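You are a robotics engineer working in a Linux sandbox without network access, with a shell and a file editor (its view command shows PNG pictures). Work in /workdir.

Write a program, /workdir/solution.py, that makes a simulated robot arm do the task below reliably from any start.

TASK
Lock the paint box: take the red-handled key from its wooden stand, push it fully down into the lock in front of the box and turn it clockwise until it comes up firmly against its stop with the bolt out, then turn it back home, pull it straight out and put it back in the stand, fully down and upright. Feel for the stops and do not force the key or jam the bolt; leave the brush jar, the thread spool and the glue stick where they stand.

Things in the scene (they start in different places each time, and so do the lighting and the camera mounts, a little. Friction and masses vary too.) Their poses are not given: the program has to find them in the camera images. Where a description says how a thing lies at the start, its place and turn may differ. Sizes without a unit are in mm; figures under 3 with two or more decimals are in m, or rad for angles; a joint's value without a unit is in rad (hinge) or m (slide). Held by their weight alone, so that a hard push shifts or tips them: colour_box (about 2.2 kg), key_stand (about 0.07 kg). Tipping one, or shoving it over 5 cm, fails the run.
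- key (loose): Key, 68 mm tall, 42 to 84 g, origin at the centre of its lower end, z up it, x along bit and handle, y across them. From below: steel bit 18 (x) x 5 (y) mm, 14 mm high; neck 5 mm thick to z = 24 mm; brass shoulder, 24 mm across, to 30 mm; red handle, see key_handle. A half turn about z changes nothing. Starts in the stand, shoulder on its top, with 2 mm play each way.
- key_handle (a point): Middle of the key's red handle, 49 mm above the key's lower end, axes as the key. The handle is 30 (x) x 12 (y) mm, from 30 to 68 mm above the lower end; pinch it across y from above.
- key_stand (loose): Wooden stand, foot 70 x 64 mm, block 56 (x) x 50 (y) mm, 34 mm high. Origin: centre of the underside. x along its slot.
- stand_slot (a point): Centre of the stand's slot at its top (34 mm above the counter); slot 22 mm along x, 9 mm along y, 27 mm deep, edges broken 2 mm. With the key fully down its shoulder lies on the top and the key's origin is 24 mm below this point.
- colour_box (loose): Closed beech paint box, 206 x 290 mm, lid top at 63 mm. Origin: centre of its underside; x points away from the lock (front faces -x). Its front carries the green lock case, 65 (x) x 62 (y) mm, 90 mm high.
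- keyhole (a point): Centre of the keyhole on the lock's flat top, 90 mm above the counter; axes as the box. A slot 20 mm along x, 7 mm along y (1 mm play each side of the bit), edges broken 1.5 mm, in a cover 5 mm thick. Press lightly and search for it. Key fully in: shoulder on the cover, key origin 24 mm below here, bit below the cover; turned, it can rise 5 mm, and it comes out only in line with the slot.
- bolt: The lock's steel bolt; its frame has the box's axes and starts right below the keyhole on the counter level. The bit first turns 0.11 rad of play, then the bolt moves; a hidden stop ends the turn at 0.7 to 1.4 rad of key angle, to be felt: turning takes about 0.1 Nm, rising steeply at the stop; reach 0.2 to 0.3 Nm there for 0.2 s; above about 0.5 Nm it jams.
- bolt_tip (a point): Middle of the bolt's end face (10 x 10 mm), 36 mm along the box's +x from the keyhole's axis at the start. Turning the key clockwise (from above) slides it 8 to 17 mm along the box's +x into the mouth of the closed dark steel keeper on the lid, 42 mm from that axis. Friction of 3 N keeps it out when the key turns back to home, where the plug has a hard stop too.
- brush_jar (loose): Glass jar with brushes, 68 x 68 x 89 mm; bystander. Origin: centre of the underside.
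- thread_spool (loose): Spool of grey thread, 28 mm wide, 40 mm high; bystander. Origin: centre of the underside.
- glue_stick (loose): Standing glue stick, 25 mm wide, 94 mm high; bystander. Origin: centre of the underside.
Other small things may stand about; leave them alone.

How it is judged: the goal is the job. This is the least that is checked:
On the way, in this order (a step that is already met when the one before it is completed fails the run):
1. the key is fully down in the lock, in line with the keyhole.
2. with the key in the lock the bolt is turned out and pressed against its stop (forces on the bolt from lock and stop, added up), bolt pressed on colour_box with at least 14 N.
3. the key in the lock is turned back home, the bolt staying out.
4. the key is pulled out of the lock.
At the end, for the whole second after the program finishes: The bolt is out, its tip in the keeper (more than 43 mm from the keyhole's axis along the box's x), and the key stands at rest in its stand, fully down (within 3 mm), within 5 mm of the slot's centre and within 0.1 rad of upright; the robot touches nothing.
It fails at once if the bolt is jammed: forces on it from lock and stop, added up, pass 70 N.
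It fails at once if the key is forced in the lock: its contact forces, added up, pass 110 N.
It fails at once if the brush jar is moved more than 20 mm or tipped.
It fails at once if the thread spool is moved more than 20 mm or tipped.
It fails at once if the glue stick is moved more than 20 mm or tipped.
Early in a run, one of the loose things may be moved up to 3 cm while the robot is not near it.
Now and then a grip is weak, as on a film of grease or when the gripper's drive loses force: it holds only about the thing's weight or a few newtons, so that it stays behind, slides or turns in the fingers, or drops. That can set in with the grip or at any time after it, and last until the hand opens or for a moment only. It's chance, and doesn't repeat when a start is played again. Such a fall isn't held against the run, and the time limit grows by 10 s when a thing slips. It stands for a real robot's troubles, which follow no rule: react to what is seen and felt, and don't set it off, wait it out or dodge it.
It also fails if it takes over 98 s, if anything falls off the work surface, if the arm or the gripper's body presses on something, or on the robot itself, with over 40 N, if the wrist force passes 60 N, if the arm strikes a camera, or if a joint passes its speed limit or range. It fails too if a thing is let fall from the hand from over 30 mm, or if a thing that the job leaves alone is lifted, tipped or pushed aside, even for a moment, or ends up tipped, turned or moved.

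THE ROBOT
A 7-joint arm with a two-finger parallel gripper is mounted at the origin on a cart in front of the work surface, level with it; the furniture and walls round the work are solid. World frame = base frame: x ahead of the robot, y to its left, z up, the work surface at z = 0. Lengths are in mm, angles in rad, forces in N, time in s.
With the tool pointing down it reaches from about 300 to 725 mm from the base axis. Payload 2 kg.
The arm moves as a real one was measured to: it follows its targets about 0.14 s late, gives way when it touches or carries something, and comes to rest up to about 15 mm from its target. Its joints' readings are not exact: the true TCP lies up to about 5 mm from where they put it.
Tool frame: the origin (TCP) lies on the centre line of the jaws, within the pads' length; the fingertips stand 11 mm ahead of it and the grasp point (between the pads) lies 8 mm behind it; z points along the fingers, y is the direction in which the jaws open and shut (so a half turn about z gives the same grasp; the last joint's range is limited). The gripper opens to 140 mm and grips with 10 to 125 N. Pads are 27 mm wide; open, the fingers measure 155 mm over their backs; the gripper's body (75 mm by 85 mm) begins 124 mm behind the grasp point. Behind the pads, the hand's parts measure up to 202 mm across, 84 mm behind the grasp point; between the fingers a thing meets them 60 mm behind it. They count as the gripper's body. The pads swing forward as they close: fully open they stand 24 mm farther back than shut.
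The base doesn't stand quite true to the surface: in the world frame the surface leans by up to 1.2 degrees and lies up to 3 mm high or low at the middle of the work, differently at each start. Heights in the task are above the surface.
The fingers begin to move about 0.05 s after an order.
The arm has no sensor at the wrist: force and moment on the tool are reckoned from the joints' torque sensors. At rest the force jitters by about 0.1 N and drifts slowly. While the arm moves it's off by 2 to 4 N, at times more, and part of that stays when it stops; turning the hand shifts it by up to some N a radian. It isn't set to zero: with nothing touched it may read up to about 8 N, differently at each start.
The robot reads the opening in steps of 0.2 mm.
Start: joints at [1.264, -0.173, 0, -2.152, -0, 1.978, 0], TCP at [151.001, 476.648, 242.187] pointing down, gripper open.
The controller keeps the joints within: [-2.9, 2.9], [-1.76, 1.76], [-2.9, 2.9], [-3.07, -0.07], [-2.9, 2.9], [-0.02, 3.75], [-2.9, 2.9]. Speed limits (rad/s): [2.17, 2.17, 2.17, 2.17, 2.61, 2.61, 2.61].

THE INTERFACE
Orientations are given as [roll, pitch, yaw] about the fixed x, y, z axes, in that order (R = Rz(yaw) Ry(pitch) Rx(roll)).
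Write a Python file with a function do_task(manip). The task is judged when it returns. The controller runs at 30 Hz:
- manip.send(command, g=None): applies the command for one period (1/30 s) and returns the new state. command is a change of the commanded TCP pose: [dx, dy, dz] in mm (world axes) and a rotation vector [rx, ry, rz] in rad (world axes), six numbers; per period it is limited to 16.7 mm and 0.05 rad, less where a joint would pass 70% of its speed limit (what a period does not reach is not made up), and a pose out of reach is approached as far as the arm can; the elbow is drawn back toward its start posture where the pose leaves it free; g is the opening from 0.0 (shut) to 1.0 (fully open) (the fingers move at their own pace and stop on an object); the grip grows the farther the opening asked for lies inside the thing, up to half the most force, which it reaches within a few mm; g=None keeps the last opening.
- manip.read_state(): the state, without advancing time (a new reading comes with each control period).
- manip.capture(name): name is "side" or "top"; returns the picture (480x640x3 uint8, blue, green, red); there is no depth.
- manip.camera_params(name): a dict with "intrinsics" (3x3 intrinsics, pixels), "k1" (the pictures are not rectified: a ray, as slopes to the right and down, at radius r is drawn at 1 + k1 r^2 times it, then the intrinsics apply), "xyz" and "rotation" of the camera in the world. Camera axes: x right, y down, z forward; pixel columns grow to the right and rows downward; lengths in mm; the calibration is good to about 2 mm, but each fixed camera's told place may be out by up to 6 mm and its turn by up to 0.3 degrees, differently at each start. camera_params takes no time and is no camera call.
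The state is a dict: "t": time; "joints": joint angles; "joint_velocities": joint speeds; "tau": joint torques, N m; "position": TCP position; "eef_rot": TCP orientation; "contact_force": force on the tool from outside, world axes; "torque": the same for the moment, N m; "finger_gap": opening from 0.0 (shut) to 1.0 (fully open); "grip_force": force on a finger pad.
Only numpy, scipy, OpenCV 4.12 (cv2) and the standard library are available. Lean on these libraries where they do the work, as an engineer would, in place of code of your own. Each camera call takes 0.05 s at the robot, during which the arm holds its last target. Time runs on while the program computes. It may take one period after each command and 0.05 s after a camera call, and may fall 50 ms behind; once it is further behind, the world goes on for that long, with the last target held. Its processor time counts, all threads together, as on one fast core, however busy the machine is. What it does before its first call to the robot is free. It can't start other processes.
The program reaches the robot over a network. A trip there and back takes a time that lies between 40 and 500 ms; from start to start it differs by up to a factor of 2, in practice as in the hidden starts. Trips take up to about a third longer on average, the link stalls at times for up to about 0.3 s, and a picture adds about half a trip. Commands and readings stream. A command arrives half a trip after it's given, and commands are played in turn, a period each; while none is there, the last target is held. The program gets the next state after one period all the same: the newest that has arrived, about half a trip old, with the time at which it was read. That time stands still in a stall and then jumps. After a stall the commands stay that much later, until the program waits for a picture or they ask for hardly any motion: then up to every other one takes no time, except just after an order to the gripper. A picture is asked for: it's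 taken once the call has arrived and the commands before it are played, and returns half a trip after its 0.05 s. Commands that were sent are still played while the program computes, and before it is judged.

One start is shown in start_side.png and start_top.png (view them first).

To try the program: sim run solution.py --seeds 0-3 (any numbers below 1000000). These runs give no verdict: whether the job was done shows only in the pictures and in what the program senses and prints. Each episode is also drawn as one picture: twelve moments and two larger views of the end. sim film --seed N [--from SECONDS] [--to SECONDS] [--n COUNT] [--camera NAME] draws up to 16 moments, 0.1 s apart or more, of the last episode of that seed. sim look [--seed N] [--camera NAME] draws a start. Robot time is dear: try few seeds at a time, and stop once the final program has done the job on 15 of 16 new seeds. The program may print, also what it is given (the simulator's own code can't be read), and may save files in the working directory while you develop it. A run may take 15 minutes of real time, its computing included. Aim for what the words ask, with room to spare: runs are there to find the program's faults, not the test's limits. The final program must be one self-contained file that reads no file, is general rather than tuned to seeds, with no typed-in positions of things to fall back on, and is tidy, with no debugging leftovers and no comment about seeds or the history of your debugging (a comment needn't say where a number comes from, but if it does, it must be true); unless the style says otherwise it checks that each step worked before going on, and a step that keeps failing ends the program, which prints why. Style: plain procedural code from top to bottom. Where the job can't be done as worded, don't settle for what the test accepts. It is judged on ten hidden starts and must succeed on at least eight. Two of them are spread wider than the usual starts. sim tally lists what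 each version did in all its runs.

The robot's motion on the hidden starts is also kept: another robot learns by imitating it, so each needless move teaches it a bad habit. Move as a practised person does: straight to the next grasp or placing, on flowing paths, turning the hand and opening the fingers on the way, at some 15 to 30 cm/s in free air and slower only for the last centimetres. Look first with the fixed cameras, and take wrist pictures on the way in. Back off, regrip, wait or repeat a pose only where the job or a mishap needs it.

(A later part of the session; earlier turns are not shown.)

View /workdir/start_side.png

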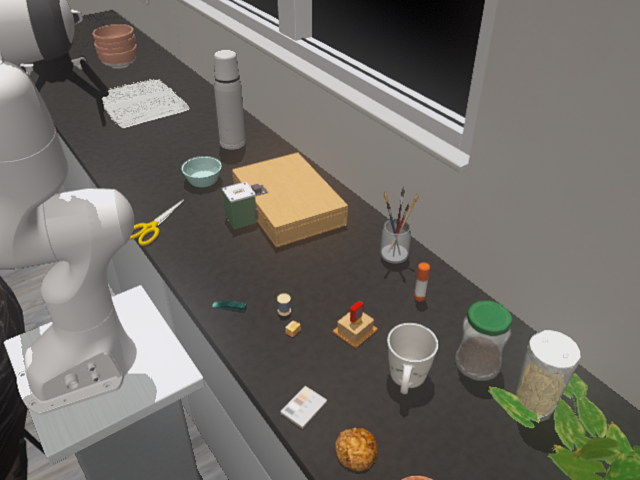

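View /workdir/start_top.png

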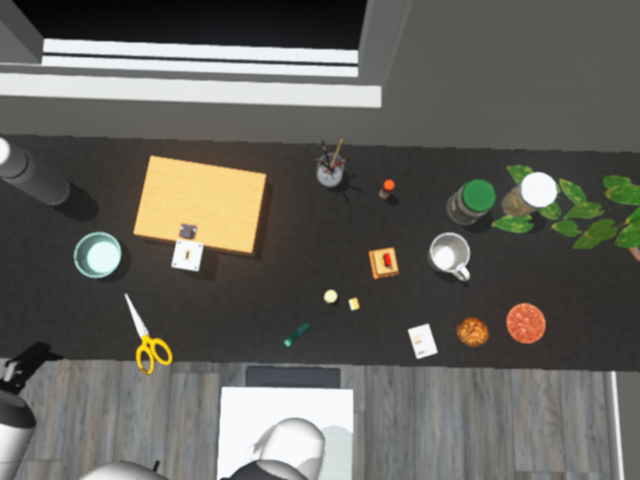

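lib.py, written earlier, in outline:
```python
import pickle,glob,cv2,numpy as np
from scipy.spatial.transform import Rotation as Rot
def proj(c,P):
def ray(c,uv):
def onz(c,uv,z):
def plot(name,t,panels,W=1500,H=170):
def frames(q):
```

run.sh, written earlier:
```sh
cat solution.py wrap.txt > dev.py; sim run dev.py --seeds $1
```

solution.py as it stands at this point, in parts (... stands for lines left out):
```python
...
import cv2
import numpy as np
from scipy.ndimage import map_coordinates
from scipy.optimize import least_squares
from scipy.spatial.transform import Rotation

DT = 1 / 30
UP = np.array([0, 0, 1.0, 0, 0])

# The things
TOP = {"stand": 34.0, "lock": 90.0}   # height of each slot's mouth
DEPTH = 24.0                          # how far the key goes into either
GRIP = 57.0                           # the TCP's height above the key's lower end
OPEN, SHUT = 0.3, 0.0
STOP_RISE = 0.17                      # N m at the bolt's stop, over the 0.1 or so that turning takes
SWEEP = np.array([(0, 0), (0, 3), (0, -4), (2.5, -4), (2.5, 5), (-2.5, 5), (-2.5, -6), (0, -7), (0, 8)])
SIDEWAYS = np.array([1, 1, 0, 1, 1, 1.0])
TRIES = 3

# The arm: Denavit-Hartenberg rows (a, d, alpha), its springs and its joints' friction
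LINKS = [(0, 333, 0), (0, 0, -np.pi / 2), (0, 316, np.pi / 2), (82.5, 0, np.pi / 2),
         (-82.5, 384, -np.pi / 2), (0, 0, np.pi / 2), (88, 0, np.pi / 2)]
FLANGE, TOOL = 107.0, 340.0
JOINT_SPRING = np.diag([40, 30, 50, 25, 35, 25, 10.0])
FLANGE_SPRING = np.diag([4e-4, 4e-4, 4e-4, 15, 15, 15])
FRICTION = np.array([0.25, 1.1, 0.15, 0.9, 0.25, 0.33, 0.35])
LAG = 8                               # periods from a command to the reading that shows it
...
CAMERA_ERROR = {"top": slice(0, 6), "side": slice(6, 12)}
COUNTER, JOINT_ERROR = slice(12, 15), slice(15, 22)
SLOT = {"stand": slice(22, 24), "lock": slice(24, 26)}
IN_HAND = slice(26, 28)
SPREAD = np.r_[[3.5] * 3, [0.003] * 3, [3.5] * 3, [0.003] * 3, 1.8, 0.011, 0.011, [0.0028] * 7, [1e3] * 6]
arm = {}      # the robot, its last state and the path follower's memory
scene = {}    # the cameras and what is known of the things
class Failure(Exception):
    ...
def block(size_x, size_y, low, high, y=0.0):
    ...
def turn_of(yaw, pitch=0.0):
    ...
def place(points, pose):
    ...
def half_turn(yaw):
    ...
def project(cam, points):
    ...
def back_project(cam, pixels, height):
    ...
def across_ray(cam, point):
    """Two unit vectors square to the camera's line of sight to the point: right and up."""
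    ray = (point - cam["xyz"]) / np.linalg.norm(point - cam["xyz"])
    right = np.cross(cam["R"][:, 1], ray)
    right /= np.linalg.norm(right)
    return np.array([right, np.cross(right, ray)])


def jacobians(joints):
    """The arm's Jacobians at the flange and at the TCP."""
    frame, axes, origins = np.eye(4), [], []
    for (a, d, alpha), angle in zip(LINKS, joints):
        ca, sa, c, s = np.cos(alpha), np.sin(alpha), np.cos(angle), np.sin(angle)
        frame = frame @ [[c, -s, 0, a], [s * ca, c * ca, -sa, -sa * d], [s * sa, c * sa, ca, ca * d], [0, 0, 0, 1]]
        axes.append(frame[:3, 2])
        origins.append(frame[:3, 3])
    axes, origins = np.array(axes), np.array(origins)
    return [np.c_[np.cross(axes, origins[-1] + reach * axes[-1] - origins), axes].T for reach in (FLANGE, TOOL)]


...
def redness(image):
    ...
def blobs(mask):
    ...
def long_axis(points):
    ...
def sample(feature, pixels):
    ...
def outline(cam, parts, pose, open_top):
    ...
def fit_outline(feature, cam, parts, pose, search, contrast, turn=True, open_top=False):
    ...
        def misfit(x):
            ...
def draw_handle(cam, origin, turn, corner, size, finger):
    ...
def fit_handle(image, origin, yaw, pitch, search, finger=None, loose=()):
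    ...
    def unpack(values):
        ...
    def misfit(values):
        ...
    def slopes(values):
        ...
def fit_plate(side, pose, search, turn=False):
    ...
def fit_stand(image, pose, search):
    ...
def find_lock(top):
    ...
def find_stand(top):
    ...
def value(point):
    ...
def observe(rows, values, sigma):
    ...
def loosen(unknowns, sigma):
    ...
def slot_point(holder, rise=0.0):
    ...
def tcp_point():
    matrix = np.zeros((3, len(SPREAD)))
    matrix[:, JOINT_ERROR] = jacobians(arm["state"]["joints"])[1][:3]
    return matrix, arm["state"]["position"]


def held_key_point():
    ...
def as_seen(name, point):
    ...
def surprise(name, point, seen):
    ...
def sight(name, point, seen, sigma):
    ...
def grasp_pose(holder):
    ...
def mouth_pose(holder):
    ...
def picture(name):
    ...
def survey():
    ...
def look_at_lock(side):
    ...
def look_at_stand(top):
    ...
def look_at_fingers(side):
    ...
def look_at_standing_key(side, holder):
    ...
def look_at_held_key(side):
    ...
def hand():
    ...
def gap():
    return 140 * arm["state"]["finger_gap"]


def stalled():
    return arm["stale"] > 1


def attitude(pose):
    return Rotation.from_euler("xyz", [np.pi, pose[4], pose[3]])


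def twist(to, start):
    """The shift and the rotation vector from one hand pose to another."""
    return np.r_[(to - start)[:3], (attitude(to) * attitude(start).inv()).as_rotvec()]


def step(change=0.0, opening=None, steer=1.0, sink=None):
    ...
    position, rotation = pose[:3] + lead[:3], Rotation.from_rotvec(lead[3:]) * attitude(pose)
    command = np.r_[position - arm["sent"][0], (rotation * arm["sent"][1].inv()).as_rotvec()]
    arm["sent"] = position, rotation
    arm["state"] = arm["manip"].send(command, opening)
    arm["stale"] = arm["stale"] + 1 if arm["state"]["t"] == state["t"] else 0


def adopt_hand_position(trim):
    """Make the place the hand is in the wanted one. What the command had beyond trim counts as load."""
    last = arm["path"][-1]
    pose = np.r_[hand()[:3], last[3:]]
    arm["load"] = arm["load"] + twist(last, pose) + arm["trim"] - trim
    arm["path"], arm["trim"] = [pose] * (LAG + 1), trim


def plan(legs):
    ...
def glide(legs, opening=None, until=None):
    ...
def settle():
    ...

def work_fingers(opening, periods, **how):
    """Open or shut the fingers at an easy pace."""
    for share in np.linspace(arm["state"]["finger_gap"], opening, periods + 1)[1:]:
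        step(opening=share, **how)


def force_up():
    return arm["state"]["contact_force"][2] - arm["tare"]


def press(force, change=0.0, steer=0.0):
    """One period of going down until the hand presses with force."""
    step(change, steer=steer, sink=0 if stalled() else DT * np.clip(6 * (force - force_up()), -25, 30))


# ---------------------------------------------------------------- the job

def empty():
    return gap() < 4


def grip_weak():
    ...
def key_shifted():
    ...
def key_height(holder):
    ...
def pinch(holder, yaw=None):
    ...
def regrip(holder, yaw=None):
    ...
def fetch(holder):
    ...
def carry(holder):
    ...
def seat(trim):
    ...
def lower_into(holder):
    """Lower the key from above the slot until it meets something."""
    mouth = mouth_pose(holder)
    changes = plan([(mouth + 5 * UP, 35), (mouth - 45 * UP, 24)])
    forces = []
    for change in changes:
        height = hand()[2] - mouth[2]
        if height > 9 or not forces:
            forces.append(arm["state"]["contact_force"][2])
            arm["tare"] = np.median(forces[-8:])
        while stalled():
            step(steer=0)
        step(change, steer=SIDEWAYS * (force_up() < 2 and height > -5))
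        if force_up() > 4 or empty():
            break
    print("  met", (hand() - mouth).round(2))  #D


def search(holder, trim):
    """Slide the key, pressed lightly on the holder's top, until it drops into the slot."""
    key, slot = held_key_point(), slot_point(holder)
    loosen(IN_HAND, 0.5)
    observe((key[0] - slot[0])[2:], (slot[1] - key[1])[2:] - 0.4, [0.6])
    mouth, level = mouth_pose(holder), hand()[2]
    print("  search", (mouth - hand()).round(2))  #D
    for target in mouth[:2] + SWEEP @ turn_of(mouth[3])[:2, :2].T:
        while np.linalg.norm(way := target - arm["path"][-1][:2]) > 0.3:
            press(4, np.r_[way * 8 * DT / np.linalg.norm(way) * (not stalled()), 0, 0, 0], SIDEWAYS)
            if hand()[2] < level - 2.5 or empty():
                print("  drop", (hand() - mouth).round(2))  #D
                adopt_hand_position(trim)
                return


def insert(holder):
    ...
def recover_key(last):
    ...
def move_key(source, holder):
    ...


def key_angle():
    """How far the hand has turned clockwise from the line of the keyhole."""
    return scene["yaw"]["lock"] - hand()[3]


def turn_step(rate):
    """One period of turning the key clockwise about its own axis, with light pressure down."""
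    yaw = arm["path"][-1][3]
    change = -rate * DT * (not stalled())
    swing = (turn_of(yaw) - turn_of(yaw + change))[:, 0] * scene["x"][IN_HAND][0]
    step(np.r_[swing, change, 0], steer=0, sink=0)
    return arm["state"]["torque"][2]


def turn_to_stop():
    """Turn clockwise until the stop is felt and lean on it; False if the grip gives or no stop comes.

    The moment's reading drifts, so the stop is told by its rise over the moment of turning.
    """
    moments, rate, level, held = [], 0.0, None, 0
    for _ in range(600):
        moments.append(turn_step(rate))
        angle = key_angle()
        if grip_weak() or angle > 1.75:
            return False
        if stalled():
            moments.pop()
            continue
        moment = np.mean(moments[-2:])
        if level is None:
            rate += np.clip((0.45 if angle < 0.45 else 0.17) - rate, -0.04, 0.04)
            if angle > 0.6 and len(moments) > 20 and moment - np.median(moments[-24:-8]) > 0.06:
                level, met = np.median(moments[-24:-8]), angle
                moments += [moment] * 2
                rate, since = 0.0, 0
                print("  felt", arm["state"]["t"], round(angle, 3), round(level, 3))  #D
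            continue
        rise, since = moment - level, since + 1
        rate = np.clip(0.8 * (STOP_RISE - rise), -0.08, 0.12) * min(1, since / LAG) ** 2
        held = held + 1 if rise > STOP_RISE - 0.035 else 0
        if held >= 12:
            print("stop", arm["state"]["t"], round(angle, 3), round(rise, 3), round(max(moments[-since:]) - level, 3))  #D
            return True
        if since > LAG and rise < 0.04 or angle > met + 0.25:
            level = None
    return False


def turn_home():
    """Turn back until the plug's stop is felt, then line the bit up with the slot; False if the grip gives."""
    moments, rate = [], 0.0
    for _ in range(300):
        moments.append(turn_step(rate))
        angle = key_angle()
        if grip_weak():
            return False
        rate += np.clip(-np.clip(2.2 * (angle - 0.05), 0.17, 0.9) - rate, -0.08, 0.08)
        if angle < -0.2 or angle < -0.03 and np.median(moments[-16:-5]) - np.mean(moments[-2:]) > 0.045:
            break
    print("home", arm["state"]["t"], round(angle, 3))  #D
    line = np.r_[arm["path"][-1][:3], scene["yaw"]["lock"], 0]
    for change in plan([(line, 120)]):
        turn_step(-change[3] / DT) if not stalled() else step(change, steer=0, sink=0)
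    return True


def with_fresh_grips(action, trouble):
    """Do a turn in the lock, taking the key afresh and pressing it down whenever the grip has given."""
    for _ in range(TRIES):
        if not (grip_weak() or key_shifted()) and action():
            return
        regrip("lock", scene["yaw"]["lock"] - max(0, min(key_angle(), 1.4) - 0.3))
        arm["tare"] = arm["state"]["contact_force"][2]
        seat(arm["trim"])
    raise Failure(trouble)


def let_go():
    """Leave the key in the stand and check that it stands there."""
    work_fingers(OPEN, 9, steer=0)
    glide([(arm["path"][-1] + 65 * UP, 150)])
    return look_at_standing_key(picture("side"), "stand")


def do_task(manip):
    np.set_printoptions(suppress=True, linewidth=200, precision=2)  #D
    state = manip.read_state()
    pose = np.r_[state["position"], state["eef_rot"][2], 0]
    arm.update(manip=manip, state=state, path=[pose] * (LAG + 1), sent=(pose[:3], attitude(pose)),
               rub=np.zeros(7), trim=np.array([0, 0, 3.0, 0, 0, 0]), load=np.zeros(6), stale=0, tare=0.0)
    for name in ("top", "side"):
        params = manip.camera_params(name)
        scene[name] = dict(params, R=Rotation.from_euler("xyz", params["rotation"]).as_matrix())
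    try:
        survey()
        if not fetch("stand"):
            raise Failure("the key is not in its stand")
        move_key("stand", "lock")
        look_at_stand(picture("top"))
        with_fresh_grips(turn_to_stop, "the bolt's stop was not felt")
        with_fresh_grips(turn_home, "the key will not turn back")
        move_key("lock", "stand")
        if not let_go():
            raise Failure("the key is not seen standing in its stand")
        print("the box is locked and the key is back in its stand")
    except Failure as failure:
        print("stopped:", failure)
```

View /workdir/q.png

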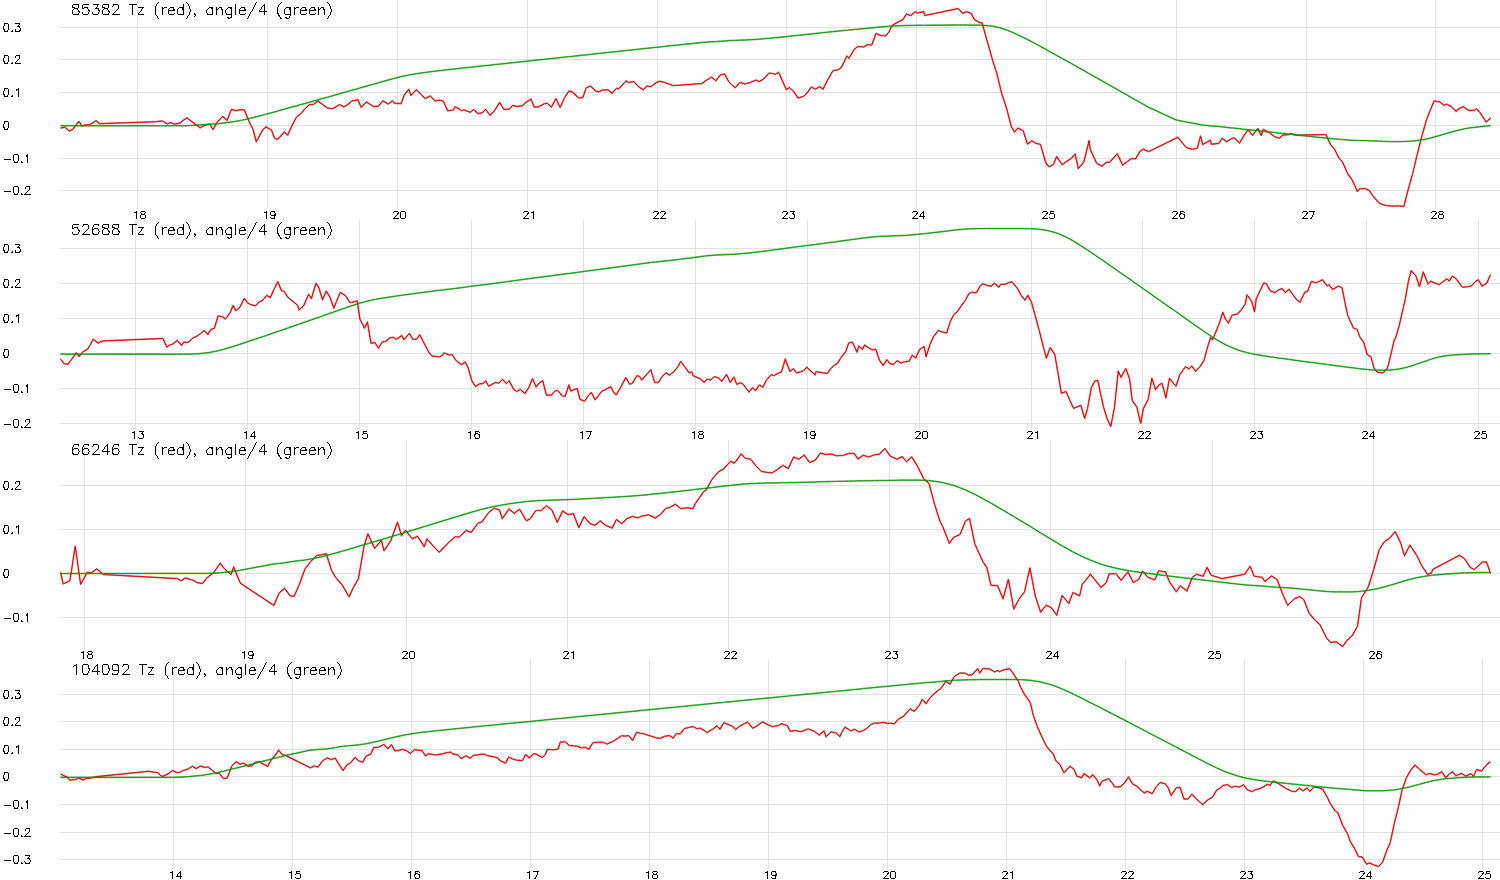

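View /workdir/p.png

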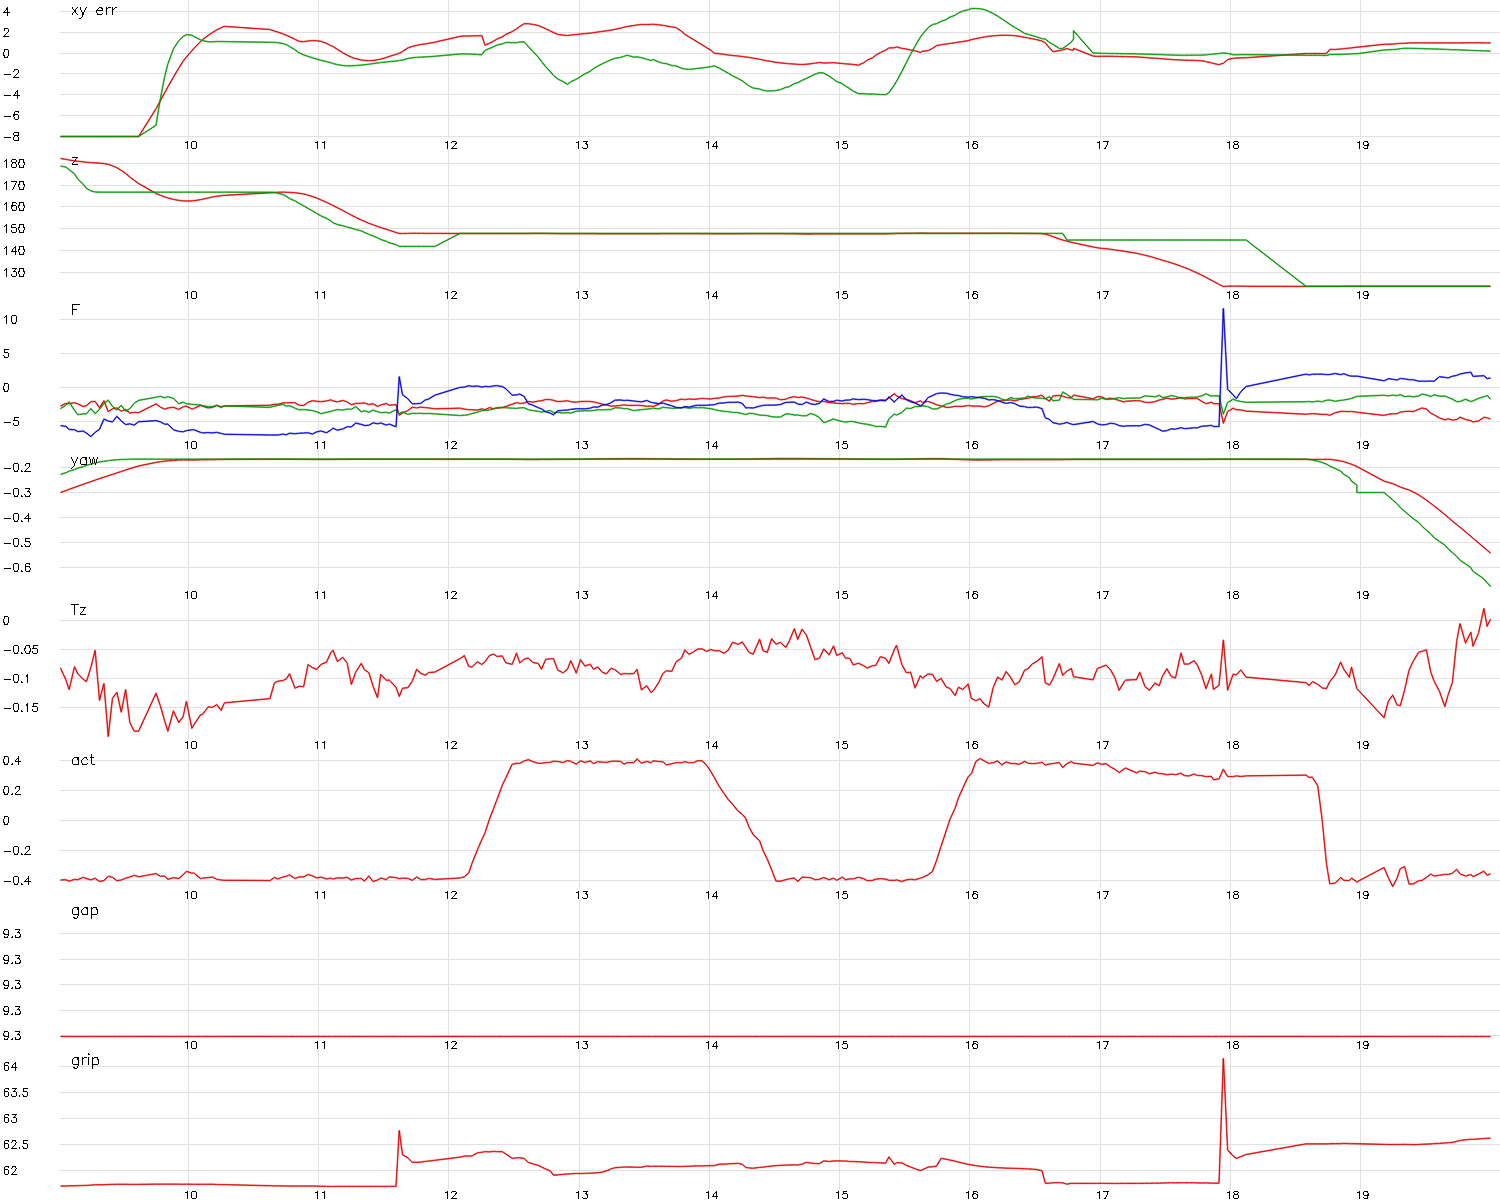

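```bash
cd /workdir; cat > tq2.py <<'E'
from lib import *
import sys,solution as S
np.set_printoptions(precision=3,suppress=True,linewidth=200)
ims=[]
for tag in sys.argv[1:]:
    log,pics,cams=pickle.load(open('data/r%s.pkl'%tag,'rb'))
    g=lambda k:np.array([l[3][k] for l in log]);t=g('t');P=g('position');y=g('eef_rot')[:,2];T=g('torque')[:,2]
    p=pics[0][2]['position'].copy();R=Rot.from_euler('xyz',[np.pi,0,pics[0][2]['eef_rot'][2]]);C=[]
    for l in log: p=p+l[1][:3];R=Rot.from_rotvec(l[1][3:])*R;C.append((p,R))
    def load(s,c):
        e=np.r_[c[0]-s['position'],(c[1]*Rot.from_euler('xyz',s['eef_rot']).inv()).as_rotvec()]
        Jf,J=S.jacobians(s['joints']);K=S.JOINT_SPRING+Jf.T@S.FLANGE_SPRING@Jf
        A=(K@np.linalg.pinv(J)@e)[6];fr=s['tau'][6]-s['torque'][2]
        return A-fr,fr
    print(tag,[ '%.1f: %.3f (%.2f)'%(s['t'],*load(s,C[np.searchsorted(t,s['t'])-1])) for n,im,s in pics[2:]])
    i=np.argmin(y);m=(P[:,2]<P[i,2]+4)&(np.hypot(*(P[:,:2]-P[i,:2]).T)<15)
    v=g('joint_velocities')[:,6]
    Lm=np.array([load(log[k][3],C[k-3])[0]-3*v[k] for k in np.where(m)[0]])
    plot('p.png',t[m],[(tag+' Tz (red), angle/4 (green) model(blue)',np.c_[T[m]-T[m][:10].mean(),(y[m][0]-y[m])/4,Lm.clip(-.4,.6)])],H=280);ims.append(cv2.imread('p.png'))
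cv2.imwrite('q.png',np.vstack(ims))
E
python3 tq2.py 85382 52688 66246 104092
```

View /workdir/q.png

```text
85382 ['4.6: 0.035 (-0.36)', '10.4: 0.087 (0.37)', '12.0: 0.026 (0.39)', '17.9: 0.039 (-0.28)', '18.1: 0.037 (-0.28)', '32.1: 0.084 (0.39)', '34.7: 0.017 (-0.25)', '36.2: 0.043 (0.39)']
52688 ['4.9: 0.153 (0.37)', '10.3: 0.086 (0.04)', '13.0: 0.051 (0.03)', '13.2: 0.052 (0.03)', '28.0: 0.031 (-0.33)', '30.6: -0.056 (0.14)', '32.2: 0.005 (0.37)']
66246 ['4.3: -0.052 (-0.36)', '10.6: 0.059 (0.40)', '12.0: 0.065 (0.38)', '18.4: 0.070 (-0.29)', '18.5: 0.075 (-0.29)', '30.1: 0.108 (-0.37)', '33.2: 0.122 (-0.40)', '34.7: 0.107 (0.39)']
104092 ['4.9: 0.033 (0.26)', '11.1: 0.047 (0.39)', '13.6: 0.052 (0.38)', '13.8: 0.039 (0.39)', '28.2: 0.019 (-0.38)', '31.0: 0.039 (-0.33)', '32.5: 0.046 (0.38)']
```

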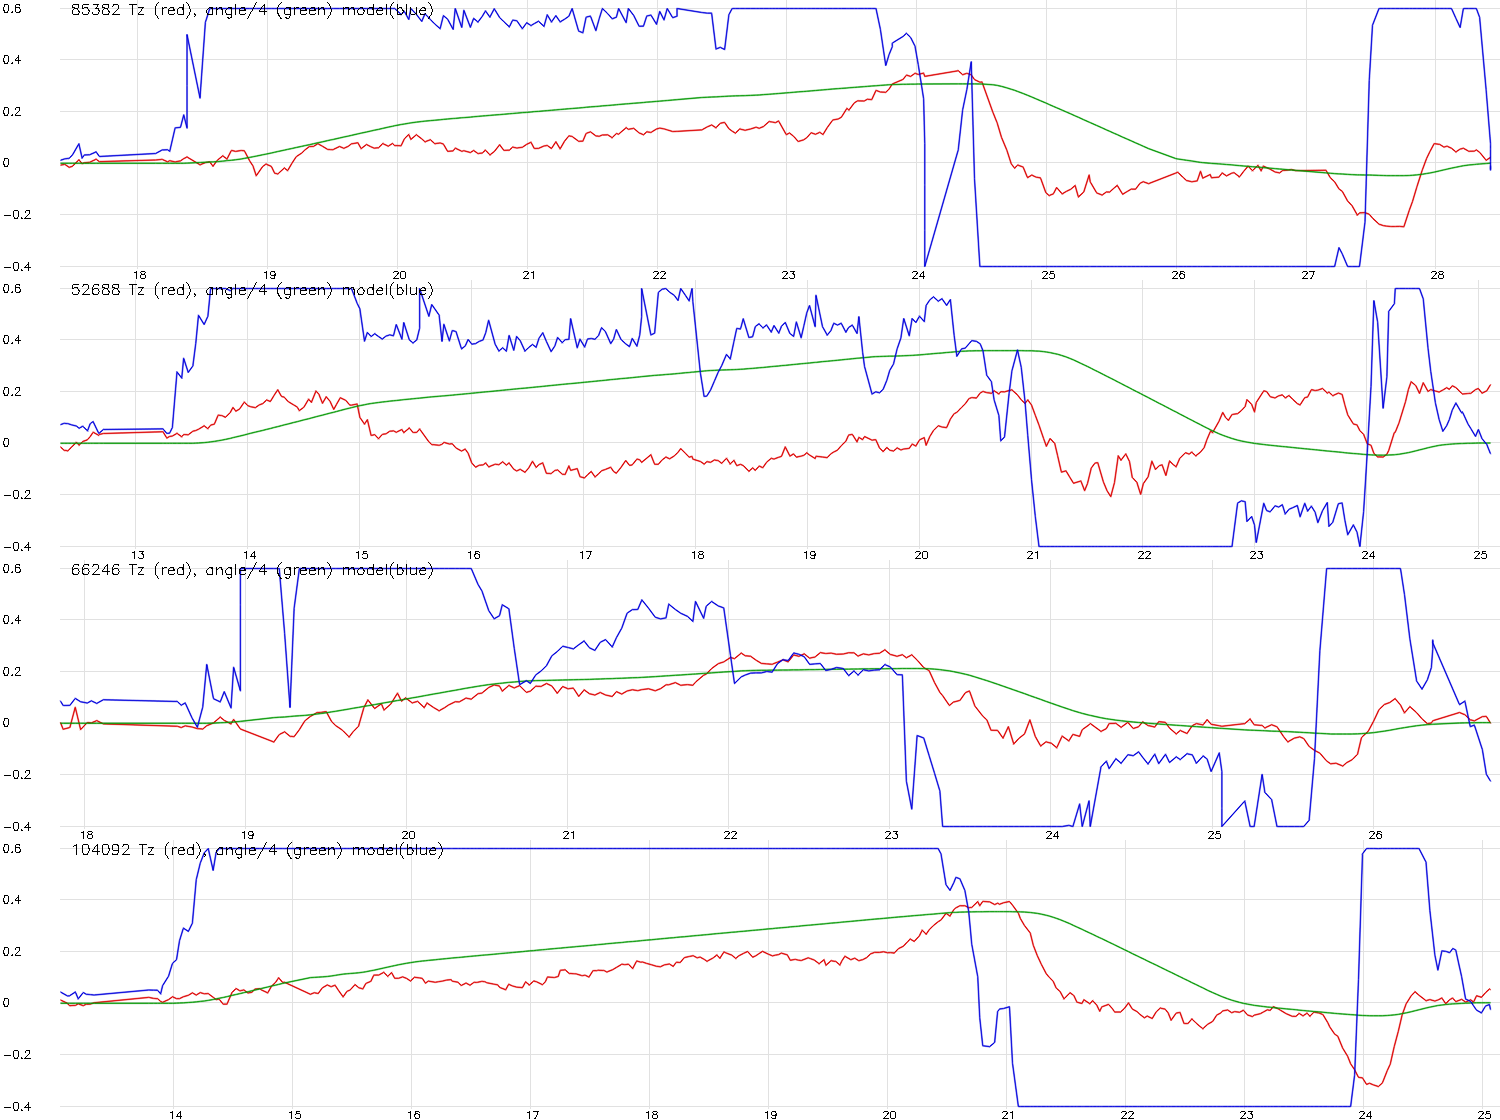

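```bash
cd /workdir; cat > sp.py <<'E'
from lib import *
import sys
ims=[]
for tag in sys.argv[1:]:
    log,pics,cams=pickle.load(open('data/r%s.pkl'%tag,'rb'))
    g=lambda k:np.array([l[3][k] for l in log]);t=g('t');P=g('position');E=g('eef_rot');C=np.array([l[0] for l in log])
    tip=P+Rot.from_euler('xyz',E).apply([0,0,55])
    i=np.argmin(E[:,2]);near=np.hypot(*(P[:,:2]-P[i,:2]).T)<15
    j=np.where(near&(P[:,2]<P[i,2]+1))[0][0];k=np.where(near&(P[:,2]<P[i,2]+36))[0][0]
    j2=np.where(near&(P[:,2]<P[i,2]+1))[0][-1]
    o=(tip[j:j2].mean(0));R=Rot.from_euler('z',-E[j,2])
    im=np.full((400,400,3),255,np.uint8);f=lambda p:np.int32(200+R.apply(p-o)[...,:2]*[25,-25])
    for v in range(0,400,25): im[v]=225;im[:,v]=225
    cv2.rectangle(im,(175,175),(225,225),(0,0,0))
    cv2.polylines(im,[f(C[k:j,:3])],False,(0,200,0))
    for a in range(k,j):
        h=tip[a,2]-o[2]-24;cv2.circle(im,tuple(f(tip[a])),2,(255,160,0) if h>.6 else (0,0,255) if h>-.4 else (0,170,255) if h>-2 else (0,0,0),-1)
    cv2.putText(im,tag,(3,14),0,.5,0);ims.append(im)
while len(ims)%4: ims.append(im*0)
cv2.imwrite('q.png',np.vstack([np.hstack(ims[i:i+4]) for i in range(0,len(ims),4)]))
E
python3 sp.py 85382 52688 66246 104092
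```

View /workdir/q.png

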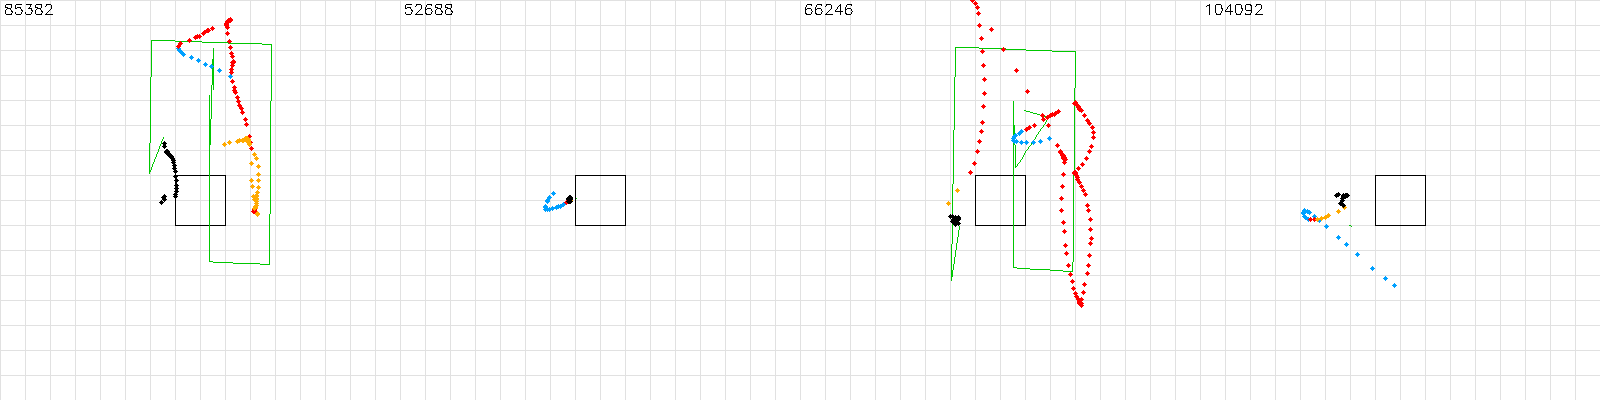

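```bash
cd /workdir; cat > c.py <<'E'
from lib import *
import solution as S
np.set_printoptions(precision=4,suppress=True,linewidth=200)
for tag in (85382,66246):
  log,pics,cams=pickle.load(open('data/r%s.pkl'%tag,'rb'))
  for s in (pics[4][2],pics[-2][2]):
    Jf,J=S.jacobians(s['joints']);K=S.JOINT_SPRING+Jf.T@S.FLANGE_SPRING@Jf
    print(s['position'],(J@np.linalg.solve(K,J[:3].T*1e-3)).T,sep='\n')
E
python3 c.py
```

```text
[477.3721 118.1773 149.4568]
[[ 3.0837  0.1059  0.8904  0.0009 -0.0065 -0.0001]
 [ 0.1059  2.8223  0.1582  0.0036 -0.0006  0.0004]
 [ 0.8904  0.1582  1.8956  0.0004 -0.003  -0.0001]]
[ 492.9225 -259.2146   65.3129]
[[ 3.1614 -0.2039  0.8183 -0.0018 -0.006   0.0001]
 [-0.2039  3.0261 -0.359   0.0041  0.0016  0.0004]
 [ 0.8183 -0.359   1.9071 -0.001  -0.0025 -0.    ]]
[498.4438 263.3826 148.1217]
[[ 3.0949  0.0836  0.7346  0.0015 -0.0061 -0.0002]
 [ 0.0836  3.107   0.3266  0.0045 -0.0012  0.0004]
 [ 0.7346  0.3266  1.9885  0.0011 -0.0026 -0.    ]]
[ 429.0978 -105.5759   62.6826]
[[ 3.2081 -0.2413  1.065  -0.0012 -0.0066  0.0001]
 [-0.2413  2.422  -0.1947  0.0024  0.001   0.0006]
 [ 1.065  -0.1947  1.6921 -0.0005 -0.003   0.    ]]
```

```bash
cd /workdir; cat > ed.py <<'E'
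s=open('solution.py').read()
def rep(a,b):
    global s
    assert s.count(a)==1,a
    s=s.replace(a,b)
def between(a,b,new):
    global s
    i=s.index(a);j=s.index(b,i);s=s[:i]+new+s[j:]
rep("GRIP = 57.0 ","GRIP = 58.0 ")
rep("STOP_RISE = 0.17                      # N m at the bolt's stop, over the 0.1 or so that turning takes",
    "TURNING, FIRM = 0.09, 0.25            # N m: to turn the key, and to lean on the bolt's stop\nGIVE = 2.4                            # N m per rad that the hand turns on against a stop")
rep("def jacobians(joints):\n    \"\"\"The arm's Jacobians at the flange and at the TCP.\"\"\"","def arm_model(joints):\n    \"\"\"The Jacobian at the TCP and the stiffness of the joints.\"\"\"")
rep('''    return [np.c_[np.cross(axes, origins[-1] + reach * axes[-1] - origins), axes].T for reach in (FLANGE, TOOL)]
''','''    at_flange, at_tcp = (np.c_[np.cross(axes, origins[-1] + reach * axes[-1] - origins), axes].T
                         for reach in (FLANGE, TOOL))
    return at_tcp, JOINT_SPRING + at_flange.T @ FLANGE_SPRING @ at_flange
''')
rep('jacobians(arm["state"]["joints"])[1][:3]','arm_model(arm["state"]["joints"])[0][:3]')
between("def twist(to","def adopt_hand",'''def placement(pose):
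    return pose[:3], Rotation.from_euler("xyz", [np.pi, pose[4], pose[3]])


def reading():
    return arm["state"]["position"], Rotation.from_euler("xyz", arm["state"]["eef_rot"])


def difference(to, start):
    """The shift and the rotation vector from one placement to another."""
    return np.r_[to[0] - start[0], (to[1] * start[1].inv()).as_rotvec()]


def force_up():
    return arm["state"]["contact_force"][2] - arm["tare"]


def step(change=0.0, opening=None, steer=1.0, sink=None, slide=(0, 0)):
    """Move the wanted pose by change and send one command.

    The arm is soft and its joints stick, so the command leads the wanted pose: by what friction
    takes in the way each joint has to go, and by feedback on the reading, weighted by steer.
    In contact, sink lowers the command to press harder and slide is the way the key rubs along.
    Without sink the pressure eases off.
    """
    path, time = arm["path"], arm["state"]["t"]
    arm["path"] = path[1:] + [path[-1] + change]
    wanted = placement(arm["path"][-1])
    jacobian, spring = arm_model(arm["state"]["joints"])

    # Error along the path is mostly delay, and is not corrected.
    scale = np.array([1, 1, 1, 200, 200, 200])
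    travel = difference(wanted, placement(path[0])) * scale / ((LAG + 1) * DT)
    error = difference(placement(path[-LAG]), reading())
    error -= travel / scale * (travel @ (error * scale)) / (travel @ travel + 15 ** 2)
    error *= steer * (not stalled()) / (1 + travel @ travel / 120 ** 2)
    advance = difference(wanted, placement(path[-1])) + 3 * DT * error
    arm["rub"] = np.clip(arm["rub"] + np.linalg.pinv(jacobian) @ advance / 0.003, -1, 1)
    arm["trim"] = arm["trim"] + 1.7 * DT * error

    # Pressing would bend the hand sideways.
    pressure = 0.0 if sink is None else np.clip(1.2 * (force_up() - 1), 0, 9)
    arm["push"] = 0.7 * arm["push"] + 0.3 * pressure * np.r_[0.3 * np.array(slide), -1]
    bend = jacobian @ np.linalg.solve(spring, jacobian[:3].T @ arm["push"] / 1000) * SIDEWAYS
    arm["load"] = arm["load"] * (1 - 0.15 * (1 if sink is None else SIDEWAYS)) - [0, 0, sink or 0, 0, 0, 0]

    lead = jacobian @ np.linalg.solve(spring, FRICTION * arm["rub"]) + arm["trim"] + 0.3 * error + bend + arm["load"]
    target = wanted[0] + lead[:3], Rotation.from_rotvec(lead[3:]) * wanted[1]
    arm["state"] = arm["manip"].send(difference(target, arm["sent"]), opening)
    arm["sent"] = target
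    arm["stale"] = arm["stale"] + 1 if arm["state"]["t"] == time else 0


''')
between("def attitude(pose)","def placement","")
rep("twist(last, pose)","difference(placement(last), placement(pose))")
between("def force_up():\n    return arm[\"state\"][\"contact_force\"][2] - arm[\"tare\"]\n\n\ndef press","# ---------------------------------------------------------------- the job",'''def press(force, slide=(0, 0)):
    """One period of going down until the hand presses with force, sliding the given way if any."""
    if stalled():
        return step(steer=0, sink=0, slide=slide)
    step(np.r_[8 * DT * np.array(slide), 0, 0, 0], steer=SIDEWAYS * np.any(slide), slide=slide,
         sink=DT * np.clip(6 * (force - force_up()), -25, 30))


def spring_moment():
    """The moment on the key, from how far the last joint's spring is wound; valid at a standstill.

    The sensor's error cancels in the joint's friction, which is its torque less the tool's moment.
    """
    state = arm["state"]
    jacobian, spring = arm_model(state["joints"])
    drive = (spring @ np.linalg.pinv(jacobian) @ difference(arm["sent"], reading()))[6]
    return drive - (state["tau"][6] - state["torque"][2])


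''')
rep("            step(steer=0)\n        step(change, steer=SIDEWAYS * (force_up() < 2 and height > -5))","            step(steer=0, sink=0)\n        step(change, steer=SIDEWAYS * (force_up() < 2 and height > -5), sink=0)")
rep('''    for target in mouth[:2] + SWEEP @ turn_of(mouth[3])[:2, :2].T:
''','''    axes = turn_of(mouth[3])[:2, :2]
    onward = np.copysign(1, (mouth - hand())[:2] @ axes)
    for target in mouth[:2] + SWEEP * onward @ axes.T:
''')
rep("press(4, np.r_[way * 8 * DT / np.linalg.norm(way) * (not stalled()), 0, 0, 0], SIDEWAYS)","press(4, way / np.linalg.norm(way))")
rep("[(0, 0), (0, 3), (0, -4), (2.5, -4), (2.5, 5), (-2.5, 5), (-2.5, -6), (0, -7), (0, 8)]","[(0, 0), (0, 3.5), (0, -3.5), (2.3, -3.5), (2.3, 4.5), (-2.3, 4.5), (-2.3, -6), (0, -7), (0, 8)]")
between("def turn_step","def with_fresh",'''def turn_step(rate):
    """One period of turning the key clockwise about its own axis; returns its angle and the moment read."""
    while stalled():
        step(steer=0, sink=0)
    yaw = arm["path"][-1][3]
    swing = (turn_of(yaw) - turn_of(yaw - rate * DT))[:, 0] * scene["x"][IN_HAND][0]
    step(np.r_[swing, -rate * DT, 0], steer=0, sink=0)
    return key_angle(), arm["state"]["torque"][2]


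def recent_rise(felt):
    """How much the moment has changed over the last few degrees; its reading drifts too much for more."""
    angles, moments = np.transpose(felt)
    behind = np.abs(angles - angles[-1])
    before = moments[(behind > 0.045) & (behind < 0.09)]
    return np.mean(moments[-2:]) - np.median(before) if len(before) else 0.0


def lean_on_stop(level, slack):
    """Hold firmly against what was felt; False if it gives way, and so is no stop.

    level is the moment's reading while turning, slack the spring's moment with no load.
    """
    for _ in range(5):
        felt = [turn_step(0) for _ in range(13)]
        while abs(felt[-1][0] - felt[-4][0]) > 0.0015 and len(felt) < 40:
            felt.append(turn_step(0))
        sensed, wound = TURNING + np.mean(felt[-4:], 0)[1] - level, spring_moment() - slack
        print("  lean", arm["state"]["t"], round(key_angle(), 3), round(sensed, 3), round(wound, 3))  #D
        if wound < TURNING + 0.045 and sensed < FIRM + 0.07 or grip_weak():
            return False
        short = FIRM - (sensed + wound) / 2
        if short < 0.03 and (wound > 0.18 or sensed > FIRM + 0.07):
            return True
        for _ in range(5):
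            turn_step(max(short, 0.04) / GIVE / (5 * DT))
    return False


def turn_to_stop():
    """Turn clockwise until the bolt's stop is felt and lean on it; False if the grip gives or no stop comes."""
    slack, felt, rate = spring_moment(), [], 0.0
    for _ in range(700):
        felt.append(turn_step(rate))
        (angle, moment), rise = felt[-1], recent_rise(felt)
        if grip_weak() or angle > 1.7:
            break
        if angle > 0.6 and rise > 0.11:
            if lean_on_stop(moment - rise, slack):
                return True
            angle, moment = turn_step(0)
            felt, rate = [(angle - back, moment) for back in np.arange(0.09, 0, -0.005)], 0.0
        else:
            rate += np.clip((0.5 if angle < 0.43 else 0.06 if angle > 0.6 and rise > 0.06 else 0.15) - rate, -0.05, 0.05)
    return False


def turn_home():
    """Turn back until the plug's stop is felt, then line the bit up with the slot; False if the grip gives."""
    felt, rate = [], 0.0
    for _ in range(300):
        felt.append(turn_step(rate))
        angle = key_angle()
        if grip_weak():
            return False
        if angle < -0.17 or angle < -0.05 and recent_rise(felt) < -0.04:
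            break
        rate += np.clip(-np.clip(2.0 * (angle - 0.03), 0.15, 0.9) - rate, -0.08, 0.08)
    print("home", arm["state"]["t"], round(angle, 3))  #D
    for change in plan([(np.r_[arm["path"][-1][:3], scene["yaw"]["lock"], 0], 120)]):
        turn_step(-change[3] / DT)
    for _ in range(4):
        turn_step(0)
    return angle < 0


''')
rep('''sent=(pose[:3], attitude(pose)),
               rub=np.zeros(7),''','''sent=placement(pose),
               rub=np.zeros(7), push=np.zeros(3),''')
open('solution.py','w').write(s)
E
python3 ed.py; sh run.sh 4-9
```

```text
seed 4: ran (35.96 s, 0.18 s of it while the program computed)
  peaks (forces smoothed over 0.04 s; joint_speed as a share of its limit): {'wrist_N': 11.35, 'joint_speed': 0.34}
  printed:
      plate 19.9 1.0 -0.001
      standing 0.33 0.006 0.98
      fingers [-1.23 -6.62] 0.71
    pinch 6.7333 [ 0.16 -0.5  -0.84 -0.    0.  ] [ -0.12 -57.19] 9.145 63.02831768989563
    the key has left the fingers
      plate 0.08 1.0 0.0
      standing 1.72 0.042 0.98
      fingers [-0.57 -0.5 ] 0.72
    pinch 10.7167 [-0.14 -1.58 -0.17  0.    0.  ] [ -0.08 -57.89] 8.99 63.736571073532104
      plate 1.39 1.0 -0.008
      held [0.32 3.34] 0.005 0.95 [ -0.16 -54.97]
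      met [ -0.15  -0.21 -24.27  -0.    -0.  ]
      held [-0.01  0.45] 0.012 0.94 [ -0.13 -54.66]
      seat lock 17.1667 [ 0.98 -0.05 -0.01]
      stand [-1.4   0.29] -0.048 1.0
      lean 22.9 1.148 0.276 0.352
    home 26.125 -0.169
      held [-0.4  -0.53] 0.025 0.97 [ -0.66 -55.16]
      met [ -0.19   0.1  -23.89   0.    -0.  ]
      held [ 0.42 -0.26] 0.015 0.97 [ -0.38 -55.43]
      seat stand 32.9333 [ 0.8  -0.29 -0.04]
      standing 0.72 -0.0 0.98
    the box is locked and the key is back in its stand
    LOG 68122
seed 5: ran (39.73 s, 0.14 s of it while the program computed)
  peaks (forces smoothed over 0.04 s; joint_speed as a share of its limit): {'wrist_N': 10.71, 'joint_speed': 0.34}
  printed:
      plate 28.52 1.0 -0.005
      standing 0.33 -0.021 0.93
      fingers [ 1.88 -6.11] 0.82
    pinch 7.1833 [-0.37  0.12 -2.55 -0.    0.  ] [  0.67 -55.42] 10.075000000000001 36.36615514755249
      plate 1.03 0.96 -0.014
      held [1.3  0.74] -0.019 0.92 [  1.26 -55.26]
      met [-1.49  0.04 -0.14 -0.    0.  ]
      held [-0.39  0.47] 0.001 0.93 [  1.07 -54.88]
      seat lock 13.2167 [-0.23  0.34 24.18]
      search [ 0.17 -0.93  0.33  0.    0.  ]
      drop [-0.11  0.09 -2.86  0.    0.01]
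      held [-0.34  0.01] -0.015 0.93 [  0.81 -54.9 ]
      seat lock 16.2417 [ 1.53 -0.22  0.  ]
      stand [-0.44  0.3 ] 0.0 1.0
      lean 22.575 1.253 0.279 0.311
    home 25.075 -0.071
      held [ 0.93 -1.86] -0.006 0.91 [  1.47 -56.9 ]
      met [ 1.28  0.29 -0.18  0.   -0.  ]
      held [-0.08  1.14] 0.013 0.91 [  1.41 -55.97]
      seat stand 31.7333 [ 1.5   0.52 24.11]
      search [-1.55 -0.77  0.32 -0.    0.  ]
      drop [-2.67 -2.6  -3.13  0.    0.  ]
      held [-0.37  0.42] -0.002 0.91 [  1.14 -55.76]
      seat stand 36.675 [-0.25 -2.19  0.27]
      standing 1.58 -0.006 0.98
    the box is locked and the key is back in its stand
    LOG 56822
seed 6: ran (36.7 s, 0.3 s of it while the program computed)
  peaks (forces smoothed over 0.04 s; joint_speed as a share of its limit): {'wrist_N': 9.14, 'joint_speed': 0.34}
  printed:
      plate 22.46 1.0 -0.014
      standing 0.1 0.043 0.97
      fingers [ 2.97 -3.36] 0.83
    pinch 7.0167 [ 0.25 -0.17 -2.05 -0.    0.  ] [ -0.18 -55.94] 10.229999999999999 39.733402132987976
      plate 1.09 0.92 -0.007
      held [0.45 2.4 ] -0.037 0.94 [ -0.18 -54.17]
      met [-0.31 -0.45  1.44 -0.   -0.  ]
      held [0.42 0.13] 0.023 0.95 [  0.1  -54.18]
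      seat lock 12.8333 [ 1.43 -0.22 25.39]
      search [-2.11 -1.42  0.19  0.    0.  ]
      drop [-0.05 -2.96 -2.91 -0.    0.  ]
      held [-0.29  0.43] -0.003 0.96 [ -0.04 -54.03]
      seat lock 14.9917 [-0.21 -3.07  0.37]
      stand [0.41 3.88] -0.004 1.0
      lean 19.275 0.926 0.159 0.132
      lean 21.1333 1.09 0.266 0.141
      lean 21.7417 1.11 0.284 0.123
      lean 23.5333 1.29 0.423 0.291
    home 26.8667 -0.158
      held [-2.28 -0.22] 0.014 0.97 [ -2.46 -53.28]
      met [  0.03   0.2  -23.59   0.     0.  ]
      held [-0.23  0.27] -0.014 0.96 [ -2.6  -53.02]
      seat stand 33.8417 [0.82 0.08 0.4 ]
      standing 1.32 0.007 0.98
    the box is locked and the key is back in its stand
    LOG 69570
seed 7: ran (30.72 s, 0.16 s of it while the program computed)
  peaks (forces smoothed over 0.04 s; joint_speed as a share of its limit): {'wrist_N': 9.8, 'joint_speed': 0.34}
  printed:
      plate 11.83 0.99 -0.002
      standing 0.43 0.008 0.99
      fingers [-0.45 -2.68] 0.98
    pinch 6.575 [ 0.47 -0.05 -0.87 -0.   -0.  ] [ -0.38 -57.14] 8.99 63.469977378845215
      plate 1.99 0.96 -0.015
      held [ 1.59 -0.65] -0.009 0.97 [  0.87 -58.13]
      met [ 1.    0.63 -0.05 -0.   -0.  ]
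      held [-1.45  0.93] -0.012 0.97 [ -0.08 -57.25]
      seat lock 12.6417 [ 0.18  0.93 24.59]
      search [-0.41 -1.93  0.25  0.    0.  ]
      drop [-2.41 -4.08 -2.77 -0.01  0.01]
      held [-0.22  0.46] -0.028 0.98 [ -0.34 -57.09]
      seat lock 14.3083 [-2.28 -3.4   0.1 ]
      stand [1.32 1.73] -0.008 1.0
      lean 18.0917 0.879 0.302 0.298
    home 20.7583 -0.159
      held [-0.97 -0.62] -0.017 0.98 [ -1.25 -56.79]
      met [  0.52   0.03 -23.46   0.    -0.  ]
      held [ 0.49 -0.05] -0.006 0.98 [ -0.94 -57.  ]
      seat stand 27.9833 [ 0.84 -0.01  0.39]
      standing 1.44 0.009 0.95
    the box is locked and the key is back in its stand
    LOG 92215
seed 8: ran (31.41 s, 0.14 s of it while the program computed)
  peaks (forces smoothed over 0.04 s; joint_speed as a share of its limit): {'wrist_N': 12.55, 'joint_speed': 0.34}
  printed:
      plate 13.67 1.0 -0.01
      standing 0.56 -0.006 0.97
      fingers [ 5.43 -5.41] 0.83
    pinch 7.35 [ 0.33 -0.86 -2.02 -0.    0.  ] [ -0.33 -55.98] 9.299999999999999 53.86397302150726
      plate 1.28 0.93 -0.01
      held [-0.53  1.54] -0.009 0.95 [ -0.64 -54.79]
      met [  0.77  -0.35 -23.31  -0.    -0.  ]
      held [0.39 0.1 ] 0.009 0.94 [ -0.38 -54.86]
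      seat lock 14.5833 [ 1.05 -0.44  0.51]
      stand [0.11 2.22] -0.01 1.0
      lean 18.3417 0.839 0.239 0.235
    home 20.8 -0.18
      held [-1.51 -0.02] 0.013 0.97 [ -2.08 -54.37]
      met [  0.34  -0.18 -24.07   0.    -0.  ]
      held [ 0.74 -0.31] 0.013 0.95 [ -1.6  -54.82]
      seat stand 28.5583 [ 2.22 -1.13 -0.3 ]
      standing 2.27 -0.007 0.98
    the box is locked and the key is back in its stand
    LOG 50774
seed 9: ran (34.47 s, 0.21 s of it while the program computed)
  peaks (forces smoothed over 0.04 s; joint_speed as a share of its limit): {'wrist_N': 7.87, 'joint_speed': 0.34}
  printed:
      plate 15.18 1.0 -0.005
      standing 0.37 -0.036 0.98
      fingers [0.87 0.75] 0.97
    pinch 6.6667 [ 0.14 -0.52 -1.07 -0.    0.  ] [  0.16 -56.93] 9.61 50.62260389328003
      plate 0.49 0.88 0.001
      held [ 1.9 -2.6] -0.043 0.95 [  1.78 -59.49]
      met [  0.15  -0.86 -24.71  -0.    -0.  ]
      held [-0.42  0.87] 0.007 0.94 [  1.63 -58.9 ]
      seat lock 13.4333 [ 1.13 -0.34 -0.05]
      stand [-0.45  0.42] -0.005 1.0
      lean 16.8 0.79 0.221 0.129
      lean 21.7667 1.413 0.338 0.396
    home 24.2 -0.081
      held [-2.47 -1.51] 0.013 0.97 [ -1.61 -58.4 ]
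      met [ -0.06   0.15 -20.41   0.     0.  ]
      held [ 0.17 -0.26] -0.007 0.95 [ -1.58 -58.65]
      seat stand 31.5333 [ 0.72 -0.15  3.45]
      standing 1.73 0.01 0.98
    the box is locked and the key is back in its stand
    LOG 54606
seed 4 drawn, picture: /workdir/pics/film_26_4.png
seed 5 drawn, picture: /workdir/pics/film_26_5.png
seed 6 drawn, picture: /workdir/pics/film_26_6.png
seed 7 drawn, picture: /workdir/pics/film_26_7.png
seed 8 drawn, picture: /workdir/pics/film_26_8.png
seed 9 drawn, picture: /workdir/pics/film_26_9.png
6 run
```

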